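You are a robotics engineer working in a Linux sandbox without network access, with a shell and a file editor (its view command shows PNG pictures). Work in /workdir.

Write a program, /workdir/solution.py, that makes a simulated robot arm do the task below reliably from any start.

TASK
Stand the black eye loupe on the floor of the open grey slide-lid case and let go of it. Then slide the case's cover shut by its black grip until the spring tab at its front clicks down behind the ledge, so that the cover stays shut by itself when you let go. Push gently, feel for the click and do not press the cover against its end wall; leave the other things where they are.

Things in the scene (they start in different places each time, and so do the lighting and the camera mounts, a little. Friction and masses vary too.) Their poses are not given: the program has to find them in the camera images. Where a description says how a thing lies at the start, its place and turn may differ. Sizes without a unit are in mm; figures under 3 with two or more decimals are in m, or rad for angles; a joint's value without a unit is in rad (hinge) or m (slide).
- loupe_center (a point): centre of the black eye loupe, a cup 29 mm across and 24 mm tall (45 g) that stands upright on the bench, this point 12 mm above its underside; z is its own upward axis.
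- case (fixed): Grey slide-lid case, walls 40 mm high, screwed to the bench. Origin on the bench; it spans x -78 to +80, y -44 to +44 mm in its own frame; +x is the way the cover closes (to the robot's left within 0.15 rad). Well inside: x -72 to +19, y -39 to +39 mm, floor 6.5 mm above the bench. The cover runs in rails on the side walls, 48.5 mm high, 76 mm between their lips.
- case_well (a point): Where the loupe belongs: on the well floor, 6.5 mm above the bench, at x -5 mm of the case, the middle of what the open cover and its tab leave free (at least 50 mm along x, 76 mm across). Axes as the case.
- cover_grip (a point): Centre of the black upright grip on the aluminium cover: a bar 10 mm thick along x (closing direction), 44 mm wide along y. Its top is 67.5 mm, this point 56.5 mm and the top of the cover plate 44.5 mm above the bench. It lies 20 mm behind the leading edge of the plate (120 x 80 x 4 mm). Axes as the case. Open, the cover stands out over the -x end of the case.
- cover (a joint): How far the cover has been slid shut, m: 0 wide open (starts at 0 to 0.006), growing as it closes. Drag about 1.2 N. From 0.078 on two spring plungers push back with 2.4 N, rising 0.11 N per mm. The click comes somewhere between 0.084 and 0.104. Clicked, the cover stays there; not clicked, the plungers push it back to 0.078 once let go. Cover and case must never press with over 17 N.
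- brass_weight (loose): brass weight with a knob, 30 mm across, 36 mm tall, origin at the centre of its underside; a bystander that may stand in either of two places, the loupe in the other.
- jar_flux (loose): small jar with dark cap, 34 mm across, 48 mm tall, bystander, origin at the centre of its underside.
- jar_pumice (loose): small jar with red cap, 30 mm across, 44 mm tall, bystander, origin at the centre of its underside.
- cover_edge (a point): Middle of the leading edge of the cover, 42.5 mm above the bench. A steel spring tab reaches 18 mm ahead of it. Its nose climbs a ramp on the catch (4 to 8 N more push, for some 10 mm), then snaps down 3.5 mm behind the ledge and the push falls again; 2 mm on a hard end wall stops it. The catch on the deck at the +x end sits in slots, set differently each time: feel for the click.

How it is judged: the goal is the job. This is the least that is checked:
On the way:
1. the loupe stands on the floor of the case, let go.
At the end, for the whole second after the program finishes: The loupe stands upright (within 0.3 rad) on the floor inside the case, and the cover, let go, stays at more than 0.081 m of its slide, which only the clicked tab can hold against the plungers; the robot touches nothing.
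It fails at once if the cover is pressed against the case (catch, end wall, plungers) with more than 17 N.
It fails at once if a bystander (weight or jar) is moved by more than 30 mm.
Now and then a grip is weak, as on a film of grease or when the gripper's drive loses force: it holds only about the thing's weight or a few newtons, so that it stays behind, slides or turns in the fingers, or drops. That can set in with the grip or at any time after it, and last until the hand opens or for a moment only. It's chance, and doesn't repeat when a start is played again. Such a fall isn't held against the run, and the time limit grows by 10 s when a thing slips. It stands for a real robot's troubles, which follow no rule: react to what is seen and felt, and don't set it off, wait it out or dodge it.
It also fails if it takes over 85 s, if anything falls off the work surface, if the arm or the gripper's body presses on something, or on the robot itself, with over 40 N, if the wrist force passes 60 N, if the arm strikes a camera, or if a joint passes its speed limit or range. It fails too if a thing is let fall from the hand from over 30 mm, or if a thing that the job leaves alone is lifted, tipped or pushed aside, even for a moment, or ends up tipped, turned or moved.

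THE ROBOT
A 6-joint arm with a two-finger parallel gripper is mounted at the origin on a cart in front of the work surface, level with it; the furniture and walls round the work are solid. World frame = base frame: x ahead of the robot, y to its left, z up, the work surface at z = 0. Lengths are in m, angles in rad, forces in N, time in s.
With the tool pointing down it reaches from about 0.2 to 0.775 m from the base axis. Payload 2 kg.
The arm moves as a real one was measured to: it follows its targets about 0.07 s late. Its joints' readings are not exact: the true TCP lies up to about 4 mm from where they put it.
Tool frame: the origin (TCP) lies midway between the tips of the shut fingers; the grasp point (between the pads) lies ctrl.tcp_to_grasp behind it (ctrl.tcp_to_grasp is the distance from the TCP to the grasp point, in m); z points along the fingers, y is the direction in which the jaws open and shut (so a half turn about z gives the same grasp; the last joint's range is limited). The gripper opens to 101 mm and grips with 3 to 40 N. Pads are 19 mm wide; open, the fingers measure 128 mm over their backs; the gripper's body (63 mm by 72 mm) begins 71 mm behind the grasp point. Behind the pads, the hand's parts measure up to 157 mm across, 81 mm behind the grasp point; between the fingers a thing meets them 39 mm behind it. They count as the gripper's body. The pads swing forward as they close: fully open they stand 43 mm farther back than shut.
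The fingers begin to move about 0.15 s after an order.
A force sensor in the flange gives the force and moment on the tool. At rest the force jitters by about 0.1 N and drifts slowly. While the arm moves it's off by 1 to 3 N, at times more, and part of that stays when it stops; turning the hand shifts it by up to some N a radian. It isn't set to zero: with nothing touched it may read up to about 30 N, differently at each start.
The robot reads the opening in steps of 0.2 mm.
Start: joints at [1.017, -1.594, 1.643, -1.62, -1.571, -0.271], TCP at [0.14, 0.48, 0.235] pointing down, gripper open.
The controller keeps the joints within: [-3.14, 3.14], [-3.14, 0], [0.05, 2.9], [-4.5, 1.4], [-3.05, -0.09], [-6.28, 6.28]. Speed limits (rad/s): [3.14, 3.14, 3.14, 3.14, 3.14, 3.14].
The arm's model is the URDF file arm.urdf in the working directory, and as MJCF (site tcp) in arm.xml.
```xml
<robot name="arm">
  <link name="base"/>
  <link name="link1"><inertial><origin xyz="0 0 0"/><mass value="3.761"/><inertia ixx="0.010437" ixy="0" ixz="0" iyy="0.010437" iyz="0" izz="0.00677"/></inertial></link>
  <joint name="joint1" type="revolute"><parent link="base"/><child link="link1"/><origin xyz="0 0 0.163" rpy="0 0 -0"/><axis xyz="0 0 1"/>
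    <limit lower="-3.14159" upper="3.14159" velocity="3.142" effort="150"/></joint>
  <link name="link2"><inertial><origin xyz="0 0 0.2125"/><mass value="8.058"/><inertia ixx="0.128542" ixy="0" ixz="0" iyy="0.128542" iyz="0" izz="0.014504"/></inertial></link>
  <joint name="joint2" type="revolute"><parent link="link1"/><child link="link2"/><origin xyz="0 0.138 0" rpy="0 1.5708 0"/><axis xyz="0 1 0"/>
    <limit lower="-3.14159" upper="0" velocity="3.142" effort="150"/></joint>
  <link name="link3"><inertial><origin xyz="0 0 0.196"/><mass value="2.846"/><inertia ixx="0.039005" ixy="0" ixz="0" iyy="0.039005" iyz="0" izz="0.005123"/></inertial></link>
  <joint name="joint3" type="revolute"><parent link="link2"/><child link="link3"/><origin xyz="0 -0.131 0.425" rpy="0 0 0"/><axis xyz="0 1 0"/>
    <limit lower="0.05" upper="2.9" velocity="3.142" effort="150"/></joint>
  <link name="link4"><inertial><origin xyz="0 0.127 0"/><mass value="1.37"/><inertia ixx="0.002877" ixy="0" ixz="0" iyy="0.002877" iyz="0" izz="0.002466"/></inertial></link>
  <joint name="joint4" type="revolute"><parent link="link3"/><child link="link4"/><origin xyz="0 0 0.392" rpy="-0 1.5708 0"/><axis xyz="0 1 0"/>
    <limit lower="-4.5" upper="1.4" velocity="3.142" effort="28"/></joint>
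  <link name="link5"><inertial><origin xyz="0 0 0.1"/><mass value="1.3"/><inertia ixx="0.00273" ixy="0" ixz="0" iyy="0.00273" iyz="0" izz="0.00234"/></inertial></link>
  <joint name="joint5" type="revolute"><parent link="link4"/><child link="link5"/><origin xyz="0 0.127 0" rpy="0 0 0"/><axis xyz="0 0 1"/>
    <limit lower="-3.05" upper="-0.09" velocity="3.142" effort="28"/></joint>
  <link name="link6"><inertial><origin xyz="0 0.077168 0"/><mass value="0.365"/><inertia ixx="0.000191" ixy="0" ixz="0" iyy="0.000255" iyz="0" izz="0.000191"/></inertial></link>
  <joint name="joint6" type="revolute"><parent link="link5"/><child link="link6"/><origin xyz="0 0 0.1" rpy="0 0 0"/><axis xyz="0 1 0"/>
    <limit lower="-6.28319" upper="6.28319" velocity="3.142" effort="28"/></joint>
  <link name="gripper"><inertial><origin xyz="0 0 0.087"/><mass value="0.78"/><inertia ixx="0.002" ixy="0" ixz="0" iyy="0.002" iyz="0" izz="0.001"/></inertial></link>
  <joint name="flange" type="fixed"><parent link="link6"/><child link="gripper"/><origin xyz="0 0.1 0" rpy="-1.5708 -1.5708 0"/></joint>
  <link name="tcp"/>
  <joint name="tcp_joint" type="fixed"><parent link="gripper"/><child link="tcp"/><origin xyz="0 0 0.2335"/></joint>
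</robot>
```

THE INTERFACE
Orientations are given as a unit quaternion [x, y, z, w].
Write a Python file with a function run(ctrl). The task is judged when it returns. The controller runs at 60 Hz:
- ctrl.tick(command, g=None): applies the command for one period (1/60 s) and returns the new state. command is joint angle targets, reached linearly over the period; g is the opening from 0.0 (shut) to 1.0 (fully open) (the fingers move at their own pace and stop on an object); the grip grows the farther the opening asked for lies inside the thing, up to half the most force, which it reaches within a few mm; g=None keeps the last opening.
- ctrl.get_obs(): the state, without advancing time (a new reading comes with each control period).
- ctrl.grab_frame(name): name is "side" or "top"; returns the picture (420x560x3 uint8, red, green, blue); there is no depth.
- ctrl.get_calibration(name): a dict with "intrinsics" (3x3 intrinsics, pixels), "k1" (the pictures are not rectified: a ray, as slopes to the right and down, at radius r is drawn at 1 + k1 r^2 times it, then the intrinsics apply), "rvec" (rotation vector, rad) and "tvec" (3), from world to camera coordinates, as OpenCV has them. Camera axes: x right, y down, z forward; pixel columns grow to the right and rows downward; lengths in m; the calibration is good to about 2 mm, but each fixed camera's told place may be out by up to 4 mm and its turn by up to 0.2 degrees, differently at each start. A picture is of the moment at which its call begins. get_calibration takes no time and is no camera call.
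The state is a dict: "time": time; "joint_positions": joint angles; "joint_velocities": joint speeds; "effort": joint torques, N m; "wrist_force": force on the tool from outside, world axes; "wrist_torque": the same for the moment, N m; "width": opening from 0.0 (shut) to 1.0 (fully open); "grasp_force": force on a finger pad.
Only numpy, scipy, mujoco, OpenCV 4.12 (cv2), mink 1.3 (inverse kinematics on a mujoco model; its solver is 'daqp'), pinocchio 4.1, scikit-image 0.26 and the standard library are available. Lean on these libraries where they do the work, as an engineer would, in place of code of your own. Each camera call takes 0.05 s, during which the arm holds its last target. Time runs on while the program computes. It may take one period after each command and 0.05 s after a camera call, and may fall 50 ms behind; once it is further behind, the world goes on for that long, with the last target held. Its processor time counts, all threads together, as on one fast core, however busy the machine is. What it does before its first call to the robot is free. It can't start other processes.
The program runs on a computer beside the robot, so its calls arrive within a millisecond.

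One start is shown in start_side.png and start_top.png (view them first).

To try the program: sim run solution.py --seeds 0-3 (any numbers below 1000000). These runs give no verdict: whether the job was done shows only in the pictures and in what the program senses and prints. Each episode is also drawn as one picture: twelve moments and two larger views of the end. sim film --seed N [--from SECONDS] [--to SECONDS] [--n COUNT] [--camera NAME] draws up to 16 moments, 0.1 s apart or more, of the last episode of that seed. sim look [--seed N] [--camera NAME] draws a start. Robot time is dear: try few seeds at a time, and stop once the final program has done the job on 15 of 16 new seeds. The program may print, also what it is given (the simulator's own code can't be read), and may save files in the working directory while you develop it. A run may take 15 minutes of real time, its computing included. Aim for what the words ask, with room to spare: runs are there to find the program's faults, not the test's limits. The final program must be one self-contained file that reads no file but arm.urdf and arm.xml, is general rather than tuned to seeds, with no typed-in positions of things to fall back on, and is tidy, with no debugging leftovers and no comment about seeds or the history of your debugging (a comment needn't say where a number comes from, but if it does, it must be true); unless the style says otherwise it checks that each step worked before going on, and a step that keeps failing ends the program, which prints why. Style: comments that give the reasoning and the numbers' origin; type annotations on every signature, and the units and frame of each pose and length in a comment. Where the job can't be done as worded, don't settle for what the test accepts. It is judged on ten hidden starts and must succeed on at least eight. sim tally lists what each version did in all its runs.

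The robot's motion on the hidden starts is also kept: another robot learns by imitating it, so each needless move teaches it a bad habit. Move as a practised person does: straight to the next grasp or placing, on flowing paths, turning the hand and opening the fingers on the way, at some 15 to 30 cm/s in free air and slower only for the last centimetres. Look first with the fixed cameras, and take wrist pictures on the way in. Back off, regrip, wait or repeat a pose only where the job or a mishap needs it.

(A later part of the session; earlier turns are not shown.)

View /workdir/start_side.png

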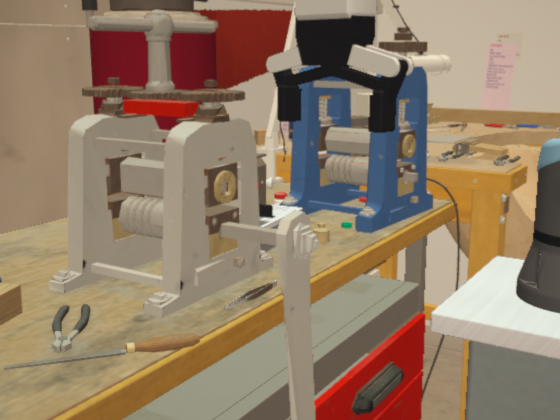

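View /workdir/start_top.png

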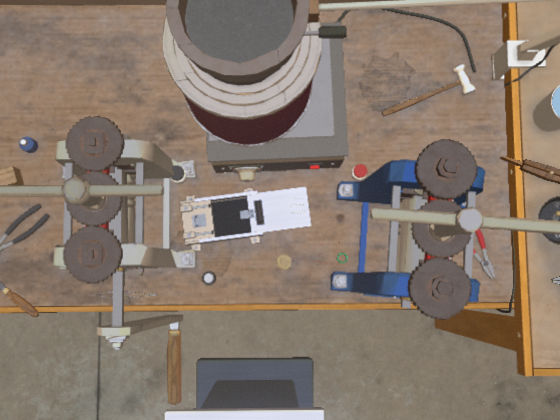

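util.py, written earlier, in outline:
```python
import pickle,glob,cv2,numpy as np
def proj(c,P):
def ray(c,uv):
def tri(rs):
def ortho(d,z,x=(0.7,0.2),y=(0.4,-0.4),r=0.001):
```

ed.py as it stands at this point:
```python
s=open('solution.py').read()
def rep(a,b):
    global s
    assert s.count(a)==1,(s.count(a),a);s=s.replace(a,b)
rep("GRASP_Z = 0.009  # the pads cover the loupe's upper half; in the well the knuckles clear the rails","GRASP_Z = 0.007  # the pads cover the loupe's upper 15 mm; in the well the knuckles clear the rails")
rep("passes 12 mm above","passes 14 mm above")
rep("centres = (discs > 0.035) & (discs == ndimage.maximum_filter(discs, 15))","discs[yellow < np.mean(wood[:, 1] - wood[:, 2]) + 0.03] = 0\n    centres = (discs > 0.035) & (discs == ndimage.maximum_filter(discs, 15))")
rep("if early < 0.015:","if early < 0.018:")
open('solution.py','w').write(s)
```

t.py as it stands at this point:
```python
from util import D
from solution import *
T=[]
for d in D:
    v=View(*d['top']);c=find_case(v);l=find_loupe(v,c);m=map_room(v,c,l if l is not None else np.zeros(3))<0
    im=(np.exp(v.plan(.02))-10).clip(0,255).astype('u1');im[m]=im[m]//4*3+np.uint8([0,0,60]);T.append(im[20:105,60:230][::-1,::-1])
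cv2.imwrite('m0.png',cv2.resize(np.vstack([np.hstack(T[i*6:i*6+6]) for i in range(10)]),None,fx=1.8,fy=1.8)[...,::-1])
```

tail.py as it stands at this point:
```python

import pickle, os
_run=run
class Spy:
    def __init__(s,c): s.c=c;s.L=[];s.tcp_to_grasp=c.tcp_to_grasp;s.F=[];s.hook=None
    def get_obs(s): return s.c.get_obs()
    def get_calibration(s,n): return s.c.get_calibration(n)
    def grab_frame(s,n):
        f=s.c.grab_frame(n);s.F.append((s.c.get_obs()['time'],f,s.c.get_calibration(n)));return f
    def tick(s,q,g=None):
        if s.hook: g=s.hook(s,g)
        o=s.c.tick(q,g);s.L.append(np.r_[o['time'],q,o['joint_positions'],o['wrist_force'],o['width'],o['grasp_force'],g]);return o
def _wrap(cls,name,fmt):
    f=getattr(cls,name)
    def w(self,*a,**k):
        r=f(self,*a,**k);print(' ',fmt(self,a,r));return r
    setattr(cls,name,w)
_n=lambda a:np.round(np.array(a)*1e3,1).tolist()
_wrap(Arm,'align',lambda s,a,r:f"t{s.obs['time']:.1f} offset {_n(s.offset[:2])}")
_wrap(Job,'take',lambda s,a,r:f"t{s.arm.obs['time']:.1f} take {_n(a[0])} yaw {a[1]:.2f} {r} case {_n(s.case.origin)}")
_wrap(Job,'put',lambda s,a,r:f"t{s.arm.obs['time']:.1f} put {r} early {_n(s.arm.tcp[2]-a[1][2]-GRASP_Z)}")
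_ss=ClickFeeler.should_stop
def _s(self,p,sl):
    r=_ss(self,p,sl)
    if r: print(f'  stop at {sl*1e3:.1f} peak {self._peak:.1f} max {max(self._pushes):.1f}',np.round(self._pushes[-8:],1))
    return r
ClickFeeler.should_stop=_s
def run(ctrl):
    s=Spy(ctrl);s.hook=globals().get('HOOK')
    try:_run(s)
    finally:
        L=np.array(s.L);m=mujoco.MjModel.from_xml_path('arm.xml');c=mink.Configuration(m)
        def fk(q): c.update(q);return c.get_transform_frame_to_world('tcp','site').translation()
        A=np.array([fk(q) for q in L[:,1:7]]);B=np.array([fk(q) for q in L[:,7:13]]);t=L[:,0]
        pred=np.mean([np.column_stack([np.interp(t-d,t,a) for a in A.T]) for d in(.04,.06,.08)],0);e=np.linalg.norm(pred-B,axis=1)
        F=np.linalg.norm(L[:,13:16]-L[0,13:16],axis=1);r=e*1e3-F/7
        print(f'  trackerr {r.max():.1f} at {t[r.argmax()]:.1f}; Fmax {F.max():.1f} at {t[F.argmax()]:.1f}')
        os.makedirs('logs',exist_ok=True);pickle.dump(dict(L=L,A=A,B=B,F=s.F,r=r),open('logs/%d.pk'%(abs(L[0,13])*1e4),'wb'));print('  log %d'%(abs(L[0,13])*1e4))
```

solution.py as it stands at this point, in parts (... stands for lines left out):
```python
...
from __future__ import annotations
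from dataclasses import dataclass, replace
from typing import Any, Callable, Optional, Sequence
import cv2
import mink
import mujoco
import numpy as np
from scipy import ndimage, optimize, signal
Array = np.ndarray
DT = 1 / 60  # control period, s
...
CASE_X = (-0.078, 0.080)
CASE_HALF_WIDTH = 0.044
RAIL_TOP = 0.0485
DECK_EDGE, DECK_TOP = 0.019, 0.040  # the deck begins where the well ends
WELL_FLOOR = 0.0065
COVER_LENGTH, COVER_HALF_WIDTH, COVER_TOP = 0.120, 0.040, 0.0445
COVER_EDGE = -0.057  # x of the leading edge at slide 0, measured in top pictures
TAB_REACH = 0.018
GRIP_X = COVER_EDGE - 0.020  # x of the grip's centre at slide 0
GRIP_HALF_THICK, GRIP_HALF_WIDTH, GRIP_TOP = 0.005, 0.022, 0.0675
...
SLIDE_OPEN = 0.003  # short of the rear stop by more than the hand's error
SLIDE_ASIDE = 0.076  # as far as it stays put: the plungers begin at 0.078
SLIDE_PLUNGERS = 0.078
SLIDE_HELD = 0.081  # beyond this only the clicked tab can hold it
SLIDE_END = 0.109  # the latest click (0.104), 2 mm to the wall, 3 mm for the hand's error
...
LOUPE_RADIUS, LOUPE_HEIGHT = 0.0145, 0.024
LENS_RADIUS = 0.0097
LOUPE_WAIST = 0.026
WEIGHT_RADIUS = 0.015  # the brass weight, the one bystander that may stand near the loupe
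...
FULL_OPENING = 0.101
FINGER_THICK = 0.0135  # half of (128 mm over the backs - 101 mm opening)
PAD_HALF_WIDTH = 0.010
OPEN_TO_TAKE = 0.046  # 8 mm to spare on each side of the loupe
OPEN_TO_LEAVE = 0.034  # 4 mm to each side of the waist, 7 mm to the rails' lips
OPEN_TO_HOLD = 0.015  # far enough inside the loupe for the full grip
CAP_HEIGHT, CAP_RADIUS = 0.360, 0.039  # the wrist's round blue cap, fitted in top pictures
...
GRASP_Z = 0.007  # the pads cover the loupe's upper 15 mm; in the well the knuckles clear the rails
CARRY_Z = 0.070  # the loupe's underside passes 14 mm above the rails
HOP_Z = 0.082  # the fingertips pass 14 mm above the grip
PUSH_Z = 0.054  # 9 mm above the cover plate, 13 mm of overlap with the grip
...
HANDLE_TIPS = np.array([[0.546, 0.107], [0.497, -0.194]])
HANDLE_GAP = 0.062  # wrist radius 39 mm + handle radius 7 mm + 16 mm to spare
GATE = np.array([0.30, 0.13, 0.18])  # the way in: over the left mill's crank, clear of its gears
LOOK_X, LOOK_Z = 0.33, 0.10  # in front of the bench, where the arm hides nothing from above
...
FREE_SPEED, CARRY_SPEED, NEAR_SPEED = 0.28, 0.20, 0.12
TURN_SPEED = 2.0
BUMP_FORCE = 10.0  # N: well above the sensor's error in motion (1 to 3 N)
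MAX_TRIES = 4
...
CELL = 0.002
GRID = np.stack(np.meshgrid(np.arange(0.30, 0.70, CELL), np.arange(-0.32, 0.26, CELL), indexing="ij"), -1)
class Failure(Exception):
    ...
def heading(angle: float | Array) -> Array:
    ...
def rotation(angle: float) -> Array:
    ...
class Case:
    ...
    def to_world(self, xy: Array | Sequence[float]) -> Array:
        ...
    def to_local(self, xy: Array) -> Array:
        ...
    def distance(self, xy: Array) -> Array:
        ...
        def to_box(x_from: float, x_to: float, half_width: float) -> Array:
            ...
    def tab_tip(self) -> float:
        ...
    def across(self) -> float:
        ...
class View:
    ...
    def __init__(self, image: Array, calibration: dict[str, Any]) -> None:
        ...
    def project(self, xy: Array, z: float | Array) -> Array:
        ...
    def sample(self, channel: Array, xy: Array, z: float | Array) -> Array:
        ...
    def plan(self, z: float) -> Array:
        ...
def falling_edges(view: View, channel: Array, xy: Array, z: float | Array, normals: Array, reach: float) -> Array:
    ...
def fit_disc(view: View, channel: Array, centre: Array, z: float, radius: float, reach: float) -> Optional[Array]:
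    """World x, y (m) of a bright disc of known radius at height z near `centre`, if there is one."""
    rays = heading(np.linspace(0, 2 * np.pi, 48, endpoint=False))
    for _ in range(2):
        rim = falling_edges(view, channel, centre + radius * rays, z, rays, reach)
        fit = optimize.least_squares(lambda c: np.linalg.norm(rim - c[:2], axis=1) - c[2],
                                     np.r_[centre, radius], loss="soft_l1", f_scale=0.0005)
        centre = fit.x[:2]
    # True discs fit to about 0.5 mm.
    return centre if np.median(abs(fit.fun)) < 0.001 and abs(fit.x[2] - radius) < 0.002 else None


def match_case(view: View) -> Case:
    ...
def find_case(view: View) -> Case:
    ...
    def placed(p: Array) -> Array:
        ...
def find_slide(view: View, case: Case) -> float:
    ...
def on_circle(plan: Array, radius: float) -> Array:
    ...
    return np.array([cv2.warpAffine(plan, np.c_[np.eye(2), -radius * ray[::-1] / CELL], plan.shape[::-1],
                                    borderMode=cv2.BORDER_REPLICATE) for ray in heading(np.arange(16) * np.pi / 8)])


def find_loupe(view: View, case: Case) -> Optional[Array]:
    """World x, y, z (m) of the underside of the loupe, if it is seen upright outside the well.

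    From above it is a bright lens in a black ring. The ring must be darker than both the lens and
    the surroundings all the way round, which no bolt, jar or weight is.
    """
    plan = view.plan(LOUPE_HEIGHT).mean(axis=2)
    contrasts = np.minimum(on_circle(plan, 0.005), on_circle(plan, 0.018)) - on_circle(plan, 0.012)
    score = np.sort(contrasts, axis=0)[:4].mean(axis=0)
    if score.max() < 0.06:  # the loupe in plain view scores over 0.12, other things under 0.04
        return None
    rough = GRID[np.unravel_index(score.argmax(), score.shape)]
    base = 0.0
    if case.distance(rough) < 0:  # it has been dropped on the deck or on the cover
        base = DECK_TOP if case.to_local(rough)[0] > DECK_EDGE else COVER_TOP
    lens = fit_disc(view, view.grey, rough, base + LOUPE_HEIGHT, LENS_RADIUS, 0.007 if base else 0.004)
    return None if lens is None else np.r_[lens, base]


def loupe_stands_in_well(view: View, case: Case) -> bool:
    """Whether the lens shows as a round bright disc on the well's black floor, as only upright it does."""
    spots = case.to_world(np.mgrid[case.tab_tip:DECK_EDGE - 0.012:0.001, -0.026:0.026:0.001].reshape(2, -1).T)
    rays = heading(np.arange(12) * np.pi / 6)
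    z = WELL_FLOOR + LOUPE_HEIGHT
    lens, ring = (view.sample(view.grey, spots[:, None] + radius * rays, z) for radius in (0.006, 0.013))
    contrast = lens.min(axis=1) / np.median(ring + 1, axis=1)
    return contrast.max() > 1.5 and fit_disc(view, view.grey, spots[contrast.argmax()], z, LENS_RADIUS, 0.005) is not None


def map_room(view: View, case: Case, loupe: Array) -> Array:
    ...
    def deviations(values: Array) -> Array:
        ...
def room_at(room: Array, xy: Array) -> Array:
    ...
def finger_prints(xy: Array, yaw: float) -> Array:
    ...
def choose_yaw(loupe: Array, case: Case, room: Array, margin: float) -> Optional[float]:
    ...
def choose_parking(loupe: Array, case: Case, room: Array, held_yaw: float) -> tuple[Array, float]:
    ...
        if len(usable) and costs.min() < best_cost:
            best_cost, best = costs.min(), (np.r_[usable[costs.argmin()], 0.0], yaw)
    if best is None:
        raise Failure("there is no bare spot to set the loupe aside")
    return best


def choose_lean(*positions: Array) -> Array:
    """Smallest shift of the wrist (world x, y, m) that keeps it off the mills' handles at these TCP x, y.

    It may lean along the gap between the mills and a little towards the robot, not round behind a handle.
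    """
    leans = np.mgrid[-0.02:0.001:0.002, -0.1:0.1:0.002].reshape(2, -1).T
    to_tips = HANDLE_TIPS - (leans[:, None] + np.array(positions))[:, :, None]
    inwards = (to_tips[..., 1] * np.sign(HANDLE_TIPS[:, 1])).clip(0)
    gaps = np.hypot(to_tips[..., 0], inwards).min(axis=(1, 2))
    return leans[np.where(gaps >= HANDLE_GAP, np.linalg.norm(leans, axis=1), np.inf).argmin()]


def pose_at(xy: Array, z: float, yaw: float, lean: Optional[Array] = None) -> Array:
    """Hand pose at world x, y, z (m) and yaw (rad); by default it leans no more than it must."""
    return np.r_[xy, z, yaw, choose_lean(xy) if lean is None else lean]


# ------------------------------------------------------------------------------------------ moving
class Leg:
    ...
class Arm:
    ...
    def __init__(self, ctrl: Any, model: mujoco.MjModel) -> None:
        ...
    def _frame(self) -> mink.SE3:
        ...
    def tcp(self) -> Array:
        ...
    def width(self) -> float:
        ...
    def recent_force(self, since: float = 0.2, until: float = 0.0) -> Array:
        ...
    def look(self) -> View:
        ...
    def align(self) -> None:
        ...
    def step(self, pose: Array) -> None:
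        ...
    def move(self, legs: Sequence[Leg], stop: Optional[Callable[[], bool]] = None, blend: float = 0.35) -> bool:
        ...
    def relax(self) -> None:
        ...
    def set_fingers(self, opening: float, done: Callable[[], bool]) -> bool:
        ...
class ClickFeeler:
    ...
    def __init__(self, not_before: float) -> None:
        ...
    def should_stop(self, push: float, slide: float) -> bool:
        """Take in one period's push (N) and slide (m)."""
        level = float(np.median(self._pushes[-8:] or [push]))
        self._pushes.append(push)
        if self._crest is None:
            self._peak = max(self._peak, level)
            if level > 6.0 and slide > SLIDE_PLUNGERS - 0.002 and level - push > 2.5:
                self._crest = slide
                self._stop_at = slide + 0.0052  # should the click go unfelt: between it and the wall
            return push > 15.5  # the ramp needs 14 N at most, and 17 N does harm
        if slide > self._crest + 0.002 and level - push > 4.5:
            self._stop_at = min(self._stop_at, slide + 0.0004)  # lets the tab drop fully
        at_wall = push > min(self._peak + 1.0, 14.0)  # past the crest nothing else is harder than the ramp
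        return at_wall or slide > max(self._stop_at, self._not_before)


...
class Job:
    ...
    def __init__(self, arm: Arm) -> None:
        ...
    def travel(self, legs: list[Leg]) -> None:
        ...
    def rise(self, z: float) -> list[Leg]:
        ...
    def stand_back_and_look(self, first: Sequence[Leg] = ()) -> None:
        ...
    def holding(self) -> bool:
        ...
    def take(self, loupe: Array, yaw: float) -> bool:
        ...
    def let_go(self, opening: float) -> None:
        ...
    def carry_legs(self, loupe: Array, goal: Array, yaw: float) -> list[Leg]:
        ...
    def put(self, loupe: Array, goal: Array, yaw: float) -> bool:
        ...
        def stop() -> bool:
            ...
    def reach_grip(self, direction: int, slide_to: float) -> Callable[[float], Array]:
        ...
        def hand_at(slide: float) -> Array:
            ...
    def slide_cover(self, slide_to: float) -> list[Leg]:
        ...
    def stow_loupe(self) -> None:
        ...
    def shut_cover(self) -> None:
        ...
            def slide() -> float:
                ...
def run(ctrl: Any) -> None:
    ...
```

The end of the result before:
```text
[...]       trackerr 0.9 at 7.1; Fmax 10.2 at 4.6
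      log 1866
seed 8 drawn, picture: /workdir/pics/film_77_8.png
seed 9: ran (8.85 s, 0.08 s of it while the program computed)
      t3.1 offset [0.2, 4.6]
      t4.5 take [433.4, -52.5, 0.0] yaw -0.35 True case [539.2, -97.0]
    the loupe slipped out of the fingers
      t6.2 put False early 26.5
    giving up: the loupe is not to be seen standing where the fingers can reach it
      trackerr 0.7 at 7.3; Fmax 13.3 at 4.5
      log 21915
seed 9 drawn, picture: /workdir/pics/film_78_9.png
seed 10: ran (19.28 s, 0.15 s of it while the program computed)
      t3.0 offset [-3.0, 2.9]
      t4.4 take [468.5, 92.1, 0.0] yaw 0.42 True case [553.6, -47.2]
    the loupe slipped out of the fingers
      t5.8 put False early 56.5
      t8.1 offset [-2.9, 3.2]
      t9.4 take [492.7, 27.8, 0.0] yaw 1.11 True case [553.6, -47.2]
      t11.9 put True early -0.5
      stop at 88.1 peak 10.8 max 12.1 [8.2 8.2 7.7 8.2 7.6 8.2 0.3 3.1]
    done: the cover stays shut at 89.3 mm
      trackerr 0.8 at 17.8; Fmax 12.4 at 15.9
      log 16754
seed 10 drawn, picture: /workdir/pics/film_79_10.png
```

```bash
cd /workdir; cat > last.py <<'E'
import sys
from util import *
T=[]
for k in sys.argv[1:]:
    e=pickle.load(open(f'logs/{k}.pk','rb'));f=e['F'][-1];T.append(ortho({'top':f[1:]},.02,(.62,.34),(.12,-.2),.0005)[:560,:640])
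while len(T)%3:T.append(T[0]*0)
cv2.imwrite('m0.png',np.vstack([np.hstack(T[i:i+3]) for i in range(0,len(T),3)])[...,::-1])
E
python last.py 18658 1866 21915
```

View /workdir/m0.png

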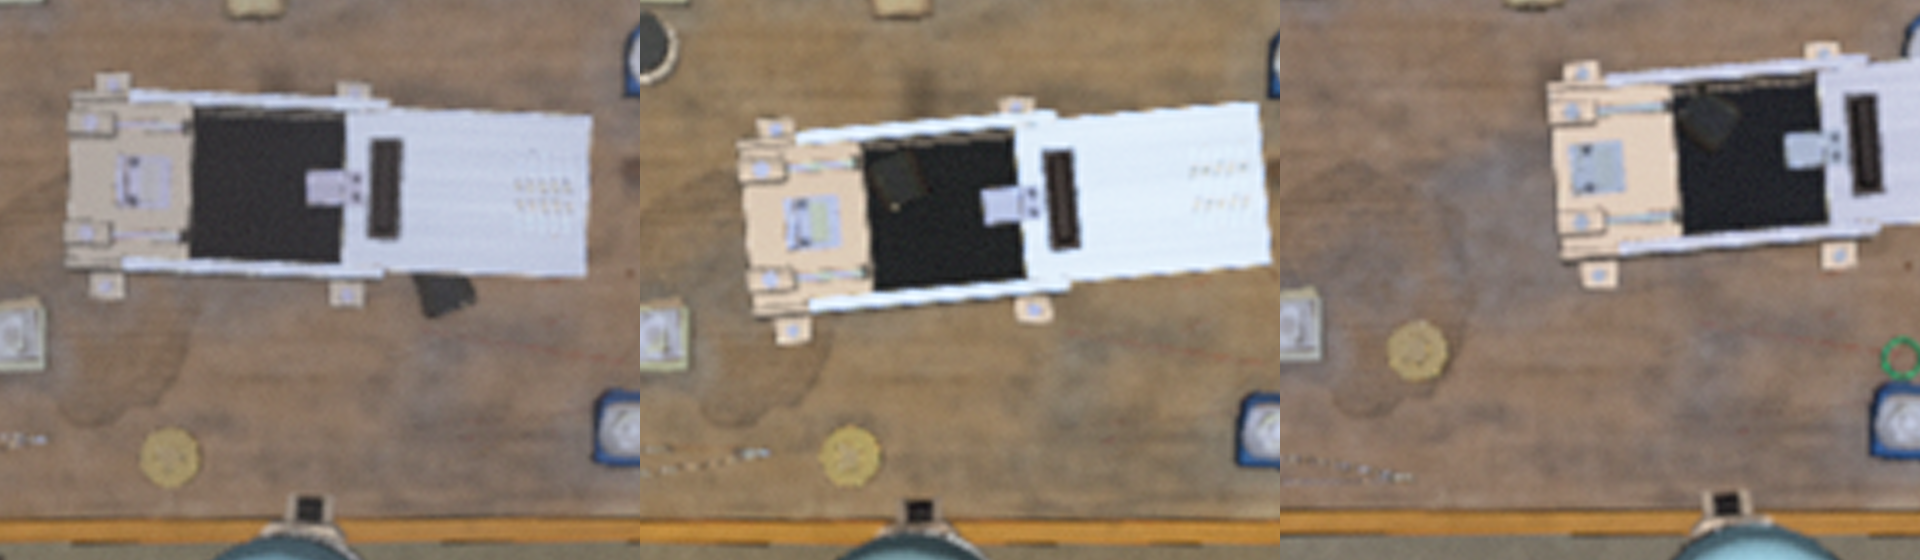

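```bash
cd /workdir; python - <<'E'
s=open('tail.py').read()
s=s.replace("        os.makedirs","""        h=(L[:,18]<.16)&(L[:,18]>.14);on=np.where(h[1:]&(L[1:,17]<12)&(L[:-1,17]>=12))[0]
        for i in on: print(f'  WEAK at {t[i]:.2f} z {B[i,2]*1e3:.0f}',np.round(L[i:i+24:2,17]).tolist(),np.round(L[i:i+24:4,16]*101,1).tolist())
        os.makedirs""")
open('tail.py','w').write(s)
E
cat solution.py tail.py > dev.py; sim run dev.py --seeds 100-115 | grep -v -e peaks -e printed -e drawn -e offset
```

```text
seed 100: ran (28.41 s, 0.21 s of it while the program computed)
    the loupe is under the cover's overhang or too near it: sliding the cover aside
      t9.5 take [475.3, -160.0, 0.0] yaw -0.14 True case [528.3, -33.7]
      t11.6 put True early 0.9
      t17.7 take [424.0, -148.0, 0.0] yaw -0.14 True case [528.3, -33.7]
      t20.4 put True early -0.6
      stop at 92.9 peak 12.4 max 14.3 [8.6 7.9 8.3 8.  7.9 7.7 0.  3.8]
    done: the cover stays shut at 91.0 mm
      trackerr 1.1 at 25.2; Fmax 13.5 at 20.2
      log 51207
seed 101: ran (13.86 s, 0.09 s of it while the program computed)
      t4.4 take [445.0, -1.0, 0.0] yaw -0.50 True case [546.4, -58.5]
      t6.9 put True early -0.5
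      stop at 85.0 peak 11.2 max 12.0 [ 7.2  7.5  7.1  7.3  2.9 -0.4  3.3  4.8]
    done: the cover stays shut at 85.5 mm
      trackerr 0.9 at 10.5; Fmax 13.8 at 4.4
      log 48112
seed 102: ran (18.89 s, 0.16 s of it while the program computed)
      t4.4 take [444.0, 27.3, 0.0] yaw -0.76 True case [533.4, 24.3]
    the loupe slipped out of the fingers
      t5.0 put False early 25.2
      t8.3 take [445.1, 26.8, 0.0] yaw -0.85 True case [533.4, 24.3]
      t10.6 put True early -0.5
      stop at 94.3 peak 12.1 max 13.0 [ 8.2  8.6  8.2  8.8  4.5 -0.3  4.2  5.9]
    done: the cover stays shut at 94.8 mm
      trackerr 0.9 at 15.6; Fmax 14.8 at 4.4
      WEAK at 4.58 z 9 [13.0, 4.0, 1.0, 1.0, 0.0, 0.0, 0.0, 0.0, 0.0, 0.0, 0.0, 0.0] [25.8, 26.3, 24.9, 15.0, 15.0, 18.0]
      log 42690
seed 103: ran (16.14 s, 0.09 s of it while the program computed)
      t4.7 take [406.2, -122.4, 0.0] yaw 0.80 True case [497.2, -85.0]
      t7.1 put True early -0.6
      stop at 100.5 peak 10.6 max 10.9 [8.  7.6 7.7 8.1 7.6 0.3 2.9 4.8]
    done: the cover stays shut at 100.3 mm
      trackerr 0.8 at 14.7; Fmax 13.7 at 6.9
      log 11785
seed 104: ran (16.25 s, 0.08 s of it while the program computed)
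      t4.6 take [466.0, -64.7, 0.0] yaw -1.33 True case [551.1, 35.0]
      t7.2 put True early -0.9
      stop at 99.1 peak 12.8 max 15.1 [9.  8.9 9.5 8.6 9.2 8.5 0.6 4.5]
    done: the cover stays shut at 96.8 mm
      trackerr 1.2 at 13.0; Fmax 14.6 at 12.9
      log 7824
seed 105: ran (15.71 s, 0.09 s of it while the program computed)
      t4.4 take [454.6, 46.0, 0.0] yaw -0.61 True case [545.2, 32.4]
      t6.7 put True early -0.6
      stop at 99.0 peak 10.6 max 11.0 [8.2 8.2 8.5 8.5 9.  8.7 0.1 3.9]
    done: the cover stays shut at 99.3 mm
      trackerr 0.9 at 12.9; Fmax 11.4 at 12.2
      log 16357
seed 106: ran (15.77 s, 0.1 s of it while the program computed)
      t4.8 take [399.4, -147.5, 0.0] yaw 0.77 True case [550.3, -43.0]
      t7.5 put True early -0.6
      stop at 93.9 peak 9.8 max 10.4 [7.2 7.4 7.  7.1 7.3 7.1 0.3 0.3]
    done: the cover stays shut at 91.8 mm
      trackerr 0.8 at 14.3; Fmax 13.9 at 4.8
      log 2780
seed 107: ran (15.08 s, 0.08 s of it while the program computed)
      t4.4 take [429.1, 3.5, 0.0] yaw 0.68 True case [530.8, -55.6]
      t6.9 put True early -0.6
      stop at 94.4 peak 11.6 max 12.3 [ 7.7  7.7  8.   7.9  8.2  7.6  0.  -1.5]
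    done: the cover stays shut at 93.8 mm
      trackerr 0.8 at 13.6; Fmax 12.5 at 11.8
      log 9283
seed 108: ran (13.77 s, 0.08 s of it while the program computed)
      t4.3 take [431.7, 14.4, 0.0] yaw -0.48 True case [531.9, -45.1]
      t6.8 put True early -0.6
      stop at 85.3 peak 9.8 max 11.5 [7.  7.4 7.4 7.3 7.5 7.4 0.5 1.4]
    done: the cover stays shut at 85.3 mm
      trackerr 0.7 at 12.2; Fmax 12.3 at 10.5
      log 40208
seed 109: ran (28.96 s, 0.24 s of it while the program computed)
    the loupe is under the cover's overhang or too near it: sliding the cover aside
      t9.6 take [466.7, -149.5, 0.0] yaw -0.14 True case [520.7, -29.3]
      t11.6 put True early 0.6
      t17.7 take [426.0, -150.0, 0.0] yaw -0.05 True case [520.7, -29.3]
      t20.2 put True early 1.4
      stop at 98.6 peak 12.0 max 12.7 [ 8.3  8.7  9.   4.3 -0.3  4.2  5.8  6.2]
    done: the cover stays shut at 96.5 mm
      trackerr 1.0 at 25.7; Fmax 13.6 at 25.5
      log 19849
seed 110: ran (28.52 s, 0.26 s of it while the program computed)
    the loupe is under the cover's overhang or too near it: sliding the cover aside
      t9.5 take [471.6, -112.6, 0.0] yaw 0.00 True case [521.7, 15.2]
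      t11.5 put True early 0.5
      t17.7 take [434.0, -112.0, 0.0] yaw 0.00 True case [521.7, 15.2]
      t20.3 put True early -0.5
      stop at 94.6 peak 10.1 max 10.6 [ 7.6  7.5  7.5  7.3  7.5  7.5  0.  -1.2]
    done: the cover stays shut at 92.3 mm
      trackerr 0.8 at 25.8; Fmax 14.0 at 11.3
      log 33173
seed 111: ran (16.44 s, 0.09 s of it while the program computed)
      t4.6 take [426.2, -83.0, 0.0] yaw 0.74 True case [517.7, -21.9]
      t7.0 put True early -0.5
      stop at 103.1 peak 12.7 max 13.4 [9.1 8.8 9.  8.9 9.4 8.7 0.9 0.8]
    done: the cover stays shut at 100.8 mm
      trackerr 1.1 at 13.2; Fmax 13.2 at 13.0
      log 25465
seed 112: ran (27.78 s, 0.15 s of it while the program computed)
    the loupe is under the cover's overhang or too near it: sliding the cover aside
      t8.9 take [430.9, -82.2, 0.0] yaw 0.03 True case [483.3, 35.4]
      t11.5 put True early 0.3
      t17.9 take [402.0, -74.0, 0.0] yaw 1.43 True case [483.3, 35.4]
      t20.6 put True early -0.6
      stop at 88.2 peak 9.2 max 9.6 [ 7.   6.7  6.9  7.1  7.1  7.4 -0.2 -0. ]
    done: the cover stays shut at 87.5 mm
      trackerr 0.8 at 7.4; Fmax 17.7 at 11.3
      log 50742
seed 113: ran (16.43 s, 0.08 s of it while the program computed)
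      t4.4 take [481.2, 76.4, 0.0] yaw 0.03 True case [515.5, -59.3]
      t7.0 put True early -0.3
      stop at 102.6 peak 10.8 max 11.9 [8.5 8.5 8.3 8.8 8.8 8.7 0.7 3.2]
    done: the cover stays shut at 102.3 mm
      trackerr 0.9 at 13.7; Fmax 12.1 at 13.2
      log 23598
seed 114: stopped at 8.21 s: the arm or the gripper's body pressed on something with over 40 N (arm forearm on rolling_mill_blue_c8) (8.21 s, 0.09 s of it while the program computed)
      t4.6 take [458.4, -49.2, 0.0] yaw -0.64 True case [551.3, -95.5]
      t7.0 put True early -0.5
      trackerr 0.7 at 2.6; Fmax 12.4 at 4.6
      log 7773
seed 115: ran (16.29 s, 0.09 s of it while the program computed)
      t4.4 take [431.0, 1.1, 0.0] yaw 0.18 True case [530.9, -74.8]
      t6.9 put True early -0.6
      stop at 102.0 peak 13.1 max 13.6 [8.7 8.8 9.2 8.8 8.8 9.2 0.3 4.5]
    done: the cover stays shut at 101.3 mm
      trackerr 0.8 at 13.5; Fmax 15.3 at 12.8
      log 10390
16 run
```

```bash
cd /workdir; cat > geo.py <<'E'
from util import *
import mujoco,os
m=mujoco.MjModel.from_xml_path('arm.xml');d=mujoco.MjData(m);np.set_printoptions(precision=3,suppress=True,linewidth=200)
def st(q):
    d.qpos[:]=q;mujoco.mj_kinematics(m,d);b=d.body('link4');return b.xpos.copy(),b.xmat.reshape(3,3)[:,1].copy(),d.site('tcp').xpos.copy(),d.site('tcp').xmat.reshape(3,3)[:,2].copy()
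if __name__=='__main__':
  for f in sorted(glob.glob('logs/*.pk'),key=os.path.getmtime):
    L=pickle.load(open(f,'rb'))['L'];S=[st(q) for q in L[:,7:13]];dist=[np.linalg.norm(s[0]-[.396,-.314,.34]) for s in S];i=np.argmin(dist)
    if dist[i]<.13:print(f,'t %.2f d %.3f'%(L[i,0],dist[i]),*S[i])
  L=pickle.load(open('logs/7773.pk','rb'))['L']
  for r in L[-30::3]:print(r[0],*st(r[7:13]),st(r[1:7])[2])
E
python geo.py; sim film --seed 114 --from 7.9 --to 8.3 --n 2 --camera top
python - <<'E'
from util import *
e=pickle.load(open('data/e4.pk','rb'));S=e['S']
cv2.imwrite('m0.png',cv2.resize(S['end']['side'][0][0:200,260:460],None,fx=5,fy=5,interpolation=cv2.INTER_CUBIC)[...,::-1])
d=D[0]
for z in (.32,.33,.34,.35,.36,.375):print(z,proj(d['side'][1],[.396,-.314,z])*3+1)
o,r=ray(d['top'][1],np.array([1366,877])/3-.33);print(o+r*(.345-o[2])/r[2]);o,r=ray(d['top'][1],np.array([1270,877])/3-.33);print(o+r*(.345-o[2])/r[2])
E
```

```text
logs/5646.pk t 8.48 d 0.116 [ 0.41  -0.209  0.387] [0.467 0.884 0.   ] [ 0.557 -0.143  0.054] [-0.  0. -1.]
logs/1527.pk t 8.62 d 0.117 [ 0.371 -0.206  0.375] [0.5   0.866 0.   ] [ 0.52  -0.203  0.056] [-0.    -0.172 -0.985]
logs/5171.pk t 8.47 d 0.116 [ 0.41  -0.209  0.387] [ 0.467  0.884 -0.   ] [ 0.557 -0.143  0.054] [-0.  0. -1.]
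logs/53708.pk t 12.69 d 0.118 [ 0.39  -0.207  0.387] [0.483 0.876 0.   ] [ 0.538 -0.144  0.054] [-0.  0. -1.]
logs/16754.pk t 13.47 d 0.116 [ 0.398 -0.209  0.387] [ 0.478  0.878 -0.   ] [ 0.546 -0.145  0.054] [-0.  0. -1.]
logs/48112.pk t 8.47 d 0.106 [ 0.404 -0.219  0.387] [ 0.491  0.871 -0.   ] [ 0.553 -0.158  0.054] [-0.  0. -1.]
logs/11785.pk t 8.64 d 0.120 [ 0.36  -0.206  0.378] [0.511 0.86  0.   ] [ 0.511 -0.196  0.055] [-0.    -0.144 -0.99 ]
logs/2780.pk t 9.07 d 0.117 [ 0.404 -0.207  0.387] [ 0.47   0.883 -0.   ] [ 0.552 -0.142  0.054] [-0.  0. -1.]
logs/9283.pk t 8.43 d 0.115 [ 0.395 -0.209  0.387] [ 0.481  0.876 -0.   ] [ 0.544 -0.15   0.054] [-0.    -0.011 -1.   ]
logs/40208.pk t 8.37 d 0.122 [ 0.382 -0.202  0.387] [ 0.482  0.876 -0.   ] [ 0.531 -0.141  0.054] [-0.    -0.005 -1.   ]
logs/7773.pk t 8.19 d 0.100 [ 0.414 -0.236  0.4  ] [0.508 0.861 0.   ] [ 0.565 -0.189  0.068] [ 0.001 -0.034 -0.999]
logs/23598.pk t 8.55 d 0.121 [ 0.37  -0.204  0.384] [0.497 0.868 0.   ] [ 0.52  -0.166  0.055] [-0.    -0.066 -0.998]
logs/10390.pk t 8.47 d 0.109 [ 0.397 -0.215  0.384] [ 0.489  0.872 -0.   ] [ 0.546 -0.175  0.055] [-0.    -0.066 -0.998]
7.7083 [ 0.416 -0.195  0.415] [ 0.438  0.899 -0.   ] [ 0.562 -0.128  0.082] [ 0.001 -0.011 -1.   ] [ 0.562 -0.141  0.082]
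7.7583 [ 0.416 -0.202  0.415] [ 0.45   0.893 -0.   ] [ 0.562 -0.138  0.082] [ 0.001 -0.014 -1.   ] [ 0.563 -0.151  0.082]
7.8083 [ 0.415 -0.208  0.415] [ 0.462  0.887 -0.   ] [ 0.563 -0.148  0.082] [ 0.    -0.018 -1.   ] [ 0.563 -0.161  0.082]
7.8583 [ 0.415 -0.215  0.414] [ 0.474  0.881 -0.   ] [ 0.563 -0.158  0.082] [ 0.    -0.022 -1.   ] [ 0.564 -0.17   0.082]
7.9083 [ 0.415 -0.222  0.414] [ 0.485  0.875 -0.   ] [ 0.564 -0.168  0.082] [ 0.    -0.025 -1.   ] [ 0.565 -0.179  0.081]
7.9583 [ 0.415 -0.228  0.413] [0.495 0.869 0.   ] [ 0.564 -0.176  0.081] [ 0.    -0.029 -1.   ] [ 0.565 -0.185  0.08 ]
8.0083 [ 0.415 -0.232  0.412] [ 0.502  0.865 -0.   ] [ 0.565 -0.183  0.08 ] [ 0.    -0.031 -1.   ] [ 0.565 -0.188  0.077]
8.0583 [ 0.414 -0.235  0.409] [0.506 0.862 0.   ] [ 0.565 -0.187  0.078] [ 0.    -0.033 -0.999] [ 0.565 -0.189  0.073]
8.1083 [ 0.414 -0.236  0.406] [0.508 0.861 0.   ] [ 0.565 -0.189  0.074] [ 0.    -0.033 -0.999] [ 0.565 -0.189  0.069]
8.1583 [ 0.414 -0.237  0.402] [0.508 0.861 0.   ] [ 0.565 -0.189  0.07 ] [ 0.    -0.033 -0.999] [ 0.565 -0.189  0.065]
picture: /workdir/pics/part_0_114.png
0.32 [1155.28454902  180.81488949]
0.33 [1155.55406853  165.23437745]
0.34 [1155.82496255  149.6069443 ]
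0.35 [1156.09724087  133.93230092]
0.36 [1156.37091335  118.21015559]
0.375 [1156.78405789   94.53722676]
[ 0.39539257 -0.31522235  0.345     ]
[ 0.3950657  -0.26742494  0.345     ]
```

```bash
cd /workdir; cat > ed.py <<'E'
s=open('solution.py').read()
def rep(a,b):
    global s
    assert s.count(a)==1,(s.count(a),a);s=s.replace(a,b)
rep("GATE = np","""# The right mill's front gear lies at the height of the forearm's end, which trails to the right of the hand.
GEAR_CENTRE = np.array([0.396, -0.314])
GEAR_GAP = 0.095  # gear radius 48 mm + forearm radius 40 mm + 7 mm; the forearm also passes somewhat higher
GATE = np""")
a=s.index('def choose_lean');b=s.index('def pose_at')
s=s[:a]+'''def forearm_end(wrist: Array) -> Array:
    """World x, y (m) of the outer end of the forearm's wrist housing, given the wrist's, with the tool about upright.

    From the arm's model: the wrist runs 134 mm to the left of the arm's plane, and joint 4 lies 100 mm
    behind it and 127 mm to its right. The housing reaches about 50 mm farther.
    """
    base_angle = np.arctan2(wrist[..., 1], wrist[..., 0]) - np.arcsin(0.134 / np.linalg.norm(wrist, axis=-1))
    return wrist - 0.100 * heading(base_angle) - 0.177 * heading(base_angle + np.pi / 2)


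def choose_lean(*positions: Array) -> Array:
    """Smallest shift of the wrist (world x, y, m) that keeps the arm off the mills at these TCP x, y (m).

    It may lean along the gap between the mills and a little towards the robot.
    """
    leans = np.mgrid[-0.02:0.001:0.002, -0.12:0.12:0.002].reshape(2, -1).T
    wrists = leans[:, None] + np.array(positions)
    to_tips = HANDLE_TIPS - wrists[:, :, None]
    inwards = (to_tips[..., 1] * np.sign(HANDLE_TIPS[:, 1])).clip(0)
    # A wrist beyond a handle counts as level with it, because the arm has to come past the handle.
    clear = np.hypot(to_tips[..., 0].clip(0), inwards).min(axis=(1, 2)) >= HANDLE_GAP
    clear &= np.linalg.norm(forearm_end(wrists) - GEAR_CENTRE, axis=-1).min(axis=1) >= GEAR_GAP
    if not clear.any():
        raise Failure("the arm cannot reach there without touching a rolling mill")
    return leans[np.where(clear, np.linalg.norm(leans, axis=1), np.inf).argmin()]


'''+s[b:]
rep("            return push > 15.5  # the ramp needs 14 N at most, and 17 N does harm","            return np.median(self._pushes[-3:]) > 15.5  # the ramp needs 14 N at most, and 17 N does harm")
open('solution.py','w').write(s)
E
python ed.py; python - <<'E'
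from solution import *
for x in (.46,.5,.53,.56,.58):
  print(x,[choose_lean(np.array([x,y-.1]),np.array([x,y+.018])).round(3).tolist() for y in(-.11,-.08,-.04,0,.045)])
E
cat solution.py tail.py > dev.py; for s in 114 2 13 51 28 15 55 32 9; do sim run dev.py --seeds $s-$s | grep -v -e peaks -e printed -e drawn -e offset -e '1 run'; done
```

```text
0.46 [[-0.02, 0.042], [-0.02, 0.012], [0.0, 0.0], [0.0, 0.0], [0.0, 0.0]]
0.5 [[0.0, 0.078], [0.0, 0.048], [0.0, 0.008], [0.0, 0.0], [0.0, 0.0]]
0.53 [[-0.018, 0.078], [-0.018, 0.048], [-0.018, 0.008], [0.0, 0.0], [-0.006, -0.014]]
0.56 [[-0.02, 0.108], [-0.02, 0.078], [-0.014, 0.04], [0.0, 0.004], [0.0, -0.02]]
0.58 [[0.0, 0.114], [0.0, 0.084], [0.0, 0.044], [0.0, 0.004], [0.0, -0.02]]
seed 114: ran (15.02 s, 0.09 s of it while the program computed)
      t4.6 take [458.4, -49.2, 0.0] yaw -0.64 True case [551.3, -95.5]
      t7.0 put True early -0.5
      stop at 93.0 peak 10.4 max 11.6 [8.2 8.3 7.9 7.5 7.8 7.6 1.1 0.4]
    done: the cover stays shut at 92.3 mm
      trackerr 0.8 at 13.5; Fmax 12.4 at 4.6
      log 7773
seed 2: ran (16.22 s, 0.08 s of it while the program computed)
      t4.4 take [469.8, 62.5, 0.0] yaw -0.12 True case [531.8, -102.0]
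      t7.2 put True early -0.4
      stop at 100.2 peak 10.9 max 12.1 [8.5 8.3 8.5 8.8 8.7 8.9 1.3 3. ]
    done: the cover stays shut at 101.3 mm
      trackerr 0.8 at 14.7; Fmax 13.5 at 4.4
      log 2538
seed 13: ran (16.42 s, 0.08 s of it while the program computed)
      t4.2 take [422.7, 82.1, 0.0] yaw -0.07 True case [560.0, 16.9]
      t6.9 put True early -0.7
      stop at 102.4 peak 12.8 max 13.6 [ 9.8 10.3  9.8 10.2  9.7 10.1  1.6  2.8]
    done: the cover stays shut at 102.3 mm
      trackerr 0.9 at 13.5; Fmax 14.2 at 4.2
      log 14117
seed 51: ran (15.29 s, 0.07 s of it while the program computed)
      t4.8 take [440.6, -136.6, 0.0] yaw -0.09 True case [555.9, 4.9]
      t7.6 put True early -0.7
      stop at 90.1 peak 9.5 max 9.9 [ 7.3  7.4  7.3  7.1  3.2 -0.2  3.2  4.7]
    done: the cover stays shut at 87.8 mm
      trackerr 0.7 at 13.8; Fmax 13.3 at 7.4
      log 14143
seed 28: ran (14.38 s, 0.08 s of it while the program computed)
      t4.4 take [476.5, 108.7, 0.0] yaw 0.91 True case [529.6, -50.5]
      t7.1 put True early -0.4
      stop at 87.4 peak 9.1 max 9.5 [ 6.5  6.4  6.2  6.4  6.7  6.5 -0.3 -0.8]
    done: the cover stays shut at 87.8 mm
      trackerr 0.7 at 11.6; Fmax 12.9 at 6.9
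      log 40314
seed 15: ran (15.46 s, 0.07 s of it while the program computed)
      t4.9 take [451.0, -171.8, 0.0] yaw -1.71 True case [526.6, -53.1]
      t7.6 put True early -0.1
      stop at 92.3 peak 11.9 max 13.2 [8.1 8.4 8.2 7.9 8.  8.9 0.8 2.9]
    done: the cover stays shut at 92.5 mm
      trackerr 0.8 at 12.7; Fmax 13.4 at 4.9
      log 6063
seed 55: ran (14.4 s, 0.08 s of it while the program computed)
      t4.7 take [455.7, -114.5, 0.0] yaw -1.65 True case [522.8, 28.5]
      t7.5 put True early -0.4
      stop at 85.2 peak 9.0 max 10.5 [ 6.6  6.7  7.1  6.7  6.7  7.   0.4 -0.1]
    done: the cover stays shut at 84.5 mm
      trackerr 0.8 at 12.9; Fmax 11.6 at 4.8
      log 2473
seed 32: ran (26.08 s, 0.17 s of it while the program computed)
    the loupe is under the cover's overhang or too near it: sliding the cover aside
      t8.6 take [411.6, -94.0, 0.0] yaw -0.84 True case [467.7, 30.0]
      t10.7 put True early 0.4
      t17.1 take [392.0, -94.0, 0.0] yaw -1.36 True case [467.7, 30.0]
      t19.6 put True early -0.4
      stop at 83.4 peak 11.1 max 12.2 [7.7 7.7 7.7 7.9 7.1 7.6 0.1 0.5]
    done: the cover stays shut at 83.3 mm
      trackerr 0.8 at 7.1; Fmax 14.8 at 17.1
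      log 19803
seed 9: ran (16.66 s, 0.09 s of it while the program computed)
      t4.5 take [433.4, -52.5, 0.0] yaw -0.35 True case [539.2, -97.0]
      t7.0 put True early -0.6
      stop at 104.3 peak 13.9 max 14.7 [ 9.9  9.6 10.2  9.6  9.6  0.7  4.9  5.9]
    done: the cover stays shut at 103.3 mm
      trackerr 0.9 at 13.8; Fmax 15.7 at 13.3
      log 19857
```

```bash
cd /workdir; cat > t.py <<'E'
from util import D
from solution import *
for lo,hi in((0,4),(3,7),(5,9)):
  T=[];Fp=[]
  for k,d in enumerate(D):
    v=View(*d['top']);c=find_case(v);l=find_loupe(v,c);plan=v.plan(LOUPE_HEIGHT).mean(2)
    con=np.minimum(on_circle(plan, 0.005), on_circle(plan, 0.018)) - on_circle(plan, 0.012);s=np.sort(con,0)[lo:hi].mean(0)
    m=np.linalg.norm(GRID-l[:2],axis=2)<.02 if l is not None else np.zeros(s.shape,bool)
    if l is not None:T.append(s[m].max())
    s[m]=-1;i=np.unravel_index(s.argmax(),s.shape);Fp.append((round(float(s[i]),2),GRID[i].round(2).tolist(),fit_disc(v,v.grey,GRID[i],.024,LENS_RADIUS,.004) is not None))
  print(lo,hi,np.sort(T)[:5].round(2),sorted(Fp)[-5:],[f for f in Fp if f[2]])
E
python t.py
```

```text
0 4 [0.06 0.1  0.13 0.14 0.14] [(0.01, [0.62, 0.24], False), (0.04, [0.61, 0.23], False), (0.04, [0.61, 0.24], False), (0.04, [0.62, 0.23], False), (0.06, [0.62, 0.23], False)] [(0.0, [0.55, 0.18], True), (0.0, [0.56, 0.1], True), (0.0, [0.49, 0.03], True), (-0.0, [0.55, -0.16], True), (0.0, [0.41, 0.21], True), (-0.0, [0.31, -0.08], True), (-0.0, [0.56, 0.11], True), (0.0, [0.57, 0.11], True), (0.0, [0.56, 0.1], True), (0.0, [0.41, 0.2], True), (0.0, [0.56, 0.11], True), (-0.0, [0.41, 0.2], True), (0.0, [0.56, 0.1], True), (-0.0, [0.54, 0.18], True), (-0.0, [0.56, 0.11], True), (-0.0, [0.57, 0.14], True), (0.0, [0.41, 0.2], True), (-0.0, [0.55, 0.17], True), (0.01, [0.62, 0.23], True), (0.0, [0.46, -0.0], True), (0.0, [0.42, 0.2], True), (-0.0, [0.55, 0.17], True), (-0.0, [0.39, -0.05], True), (0.0, [0.42, 0.2], True), (0.0, [0.42, 0.2], True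), (0.0, [0.41, 0.2], True), (0.0, [0.57, 0.1], True), (0.0, [0.41, 0.2], True), (-0.0, [0.44, 0.04], True)]
3 7 [0.17 0.18 0.2  0.21 0.21] [(0.18, [0.61, 0.24], True), (0.18, [0.62, 0.23], True), (0.18, [0.62, 0.24], False), (0.2, [0.62, 0.23], True), (0.22, [0.62, 0.24], False)] [(0.09, [0.62, 0.23], True), (0.08, [0.61, 0.24], True), (0.13, [0.61, 0.24], True), (0.1, [0.62, 0.23], True), (0.18, [0.62, 0.23], True), (0.12, [0.62, 0.23], True), (0.12, [0.62, 0.23], True), (0.09, [0.62, 0.23], True), (0.2, [0.62, 0.23], True), (0.17, [0.62, 0.24], True), (0.12, [0.61, 0.23], True), (0.06, [0.58, 0.22], True), (0.08, [0.62, 0.24], True), (0.03, [0.61, 0.25], True), (0.18, [0.61, 0.24], True), (0.12, [0.61, 0.23], True), (0.15, [0.62, 0.24], True), (0.13, [0.61, 0.23], True), (0.04, [0.61, 0.23], True), (0.07, [0.61, 0.23], True), (0.08, [0.62, 0.23], True), (0.15, [0.62, 0.23], True), (0.06, [0.58, 0.17], True), (0.17, [0.62, 0.23], True), (0.11, [0.62, 0.23], True), (0.09, [0.62, 0.23], True), (0.06, [0.62, 0.23], True), (0.05, [0.62, 0.23], True), (0.14, [0.62, 0.23], True)]
5 9 [0.23 0.24 0.24 0.25 0.26] [(0.26, [0.62, 0.23], True), (0.26, [0.62, 0.24], False), (0.29, [0.62, 0.24], False), (0.3, [0.61, 0.23], False), (0.3, [0.62, 0.23], True)] [(0.17, [0.62, 0.23], True), (0.25, [0.62, 0.23], True), (0.17, [0.61, 0.24], True), (0.26, [0.62, 0.23], True), (0.21, [0.62, 0.23], True), (0.18, [0.58, -0.2], True), (0.19, [0.62, 0.23], True), (0.21, [0.62, 0.23], True), (0.14, [0.62, 0.23], True), (0.3, [0.62, 0.23], True), (0.14, [0.62, 0.24], True), (0.21, [0.62, 0.24], True), (0.16, [0.61, 0.23], True), (0.15, [0.62, 0.24], True), (0.16, [0.61, 0.23], True), (0.22, [0.62, 0.24], True), (0.22, [0.61, 0.23], True), (0.13, [0.61, 0.23], True), (0.19, [0.62, 0.23], True), (0.24, [0.62, 0.23], True), (0.24, [0.62, 0.23], True), (0.17, [0.62, 0.23], True), (0.17, [0.62, 0.23], True), (0.11, [0.62, 0.23], True), (0.24, [0.62, 0.23], True)]
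```

```bash
cd /workdir; cat > ed.py <<'E'
s=open('solution.py').read()
def rep(a,b):
    global s
    assert s.count(a)==1,(s.count(a),a);s=s.replace(a,b)
rep('''    # True discs fit to about 0.5 mm.
    return centre if np.median(abs(fit.fun)) < 0.001 and abs(fit.x[2] - radius) < 0.002 else None
''','''    inside, outside = (view.sample(channel, centre + (radius + step) * rays, z) for step in (-0.003, 0.003))
    is_round = np.median(abs(fit.fun)) < 0.001 and abs(fit.x[2] - radius) < 0.002  # true discs fit to 0.5 mm
    return centre if is_round and np.median(inside - outside) > 15 else None
''')
rep('''The ring must be darker than both the lens and
    the surroundings all the way round, which no bolt, jar or weight is.''','''The ring must be darker than both the lens and
    the surroundings for most of the way round (the rest may border on a mill's dark foot).''')
rep('''    score = np.sort(contrasts, axis=0)[:4].mean(axis=0)
    if score.max() < 0.06:  # the loupe in plain view scores over 0.12, other things under 0.04
''','''    between_mills = (GRID[..., 1] < HANDLE_TIPS[0, 1] + 0.04) & (GRID[..., 1] > HANDLE_TIPS[1, 1] - 0.02)
    score = np.sort(contrasts, axis=0)[3:7].mean(axis=0) * between_mills
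    if score.max() < 0.11:  # the loupe was seen to score 0.17 and more, other things 0.07 at most
''')
rep('''    spots = case.to_world(np.mgrid[case.tab_tip:DECK_EDGE - 0.012:0.001, -0.026:0.026:0.001].reshape(2, -1).T)
''','''    x, y = np.mgrid[case.tab_tip - 0.010:DECK_EDGE - 0.010:0.001, -0.026:0.026:0.001]
    off_the_tab = (x > case.tab_tip) | (abs(y) > 0.012)  # the tab is a bright patch of the lens's size
    spots = case.to_world(np.c_[x[off_the_tab], y[off_the_tab]])
''')
rep('''    return contrast.max() > 1.5 and fit_disc(view, view.grey, spots[contrast.argmax()], z, LENS_RADIUS, 0.005) is not None
''','''    if contrast.max() < 1.5:
        return False
    return fit_disc(view, view.grey, spots[contrast.argmax()], z, LENS_RADIUS, 0.005) is not None
''')
open('solution.py','w').write(s)
E
python ed.py
cat > t.py <<'E'
from util import *
from solution import *
T=[];Fp=[];N=[]
E=[pickle.load(open(f,'rb')) for f in glob.glob('logs/*.pk')]
V=[View(*d['top']) for d in D]+[View(*e['F'][0][1:]) for e in E]
for k,v in enumerate(V):
    c=find_case(v);l=find_loupe(v,c);plan=v.plan(LOUPE_HEIGHT).mean(2);assert not loupe_stands_in_well(v,c)
    con=np.minimum(on_circle(plan, 0.005), on_circle(plan, 0.018)) - on_circle(plan, 0.012);s=np.sort(con,0)[3:7].mean(0)*((GRID[...,1]<.147)&(GRID[...,1]>-.214))
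    m=np.linalg.norm(GRID-l[:2],axis=2)<.02 if l is not None else np.zeros(s.shape,bool)
    if l is not None:T.append(s[m].max())
    else:N.append((k,round(float(s.max()),2)))
    s[m]=-1;i=np.unravel_index(s.argmax(),s.shape);Fp.append((round(float(s[i]),2),GRID[i].round(2).tolist()))
print(len(V),np.sort(T)[:5].round(2),sorted(Fp)[-6:],N)
for k,i in((32345,5),(22577,5),(1866,-1),(21915,-1)):
    e=pickle.load(open(f'logs/{k}.pk','rb'));c=find_case(View(*e['F'][0][1:]));print(loupe_stands_in_well(View(*e['F'][i][1:]),c))
E
python t.py; awk 'length>120' solution.py
```

```text
98 [0.17 0.17 0.18 0.2  0.21] [(0.04, [0.58, -0.2]), (0.04, [0.58, -0.2]), (0.04, [0.58, -0.2]), (0.05, [0.57, -0.01]), (0.05, [0.58, -0.21]), (0.05, [0.58, -0.21])] [(11, 0.02), (19, 0.03), (58, 0.01), (59, 0.02), (65, 0.01), (70, 0.02), (87, 0.03), (92, 0.02)]
True
True
False
False
```

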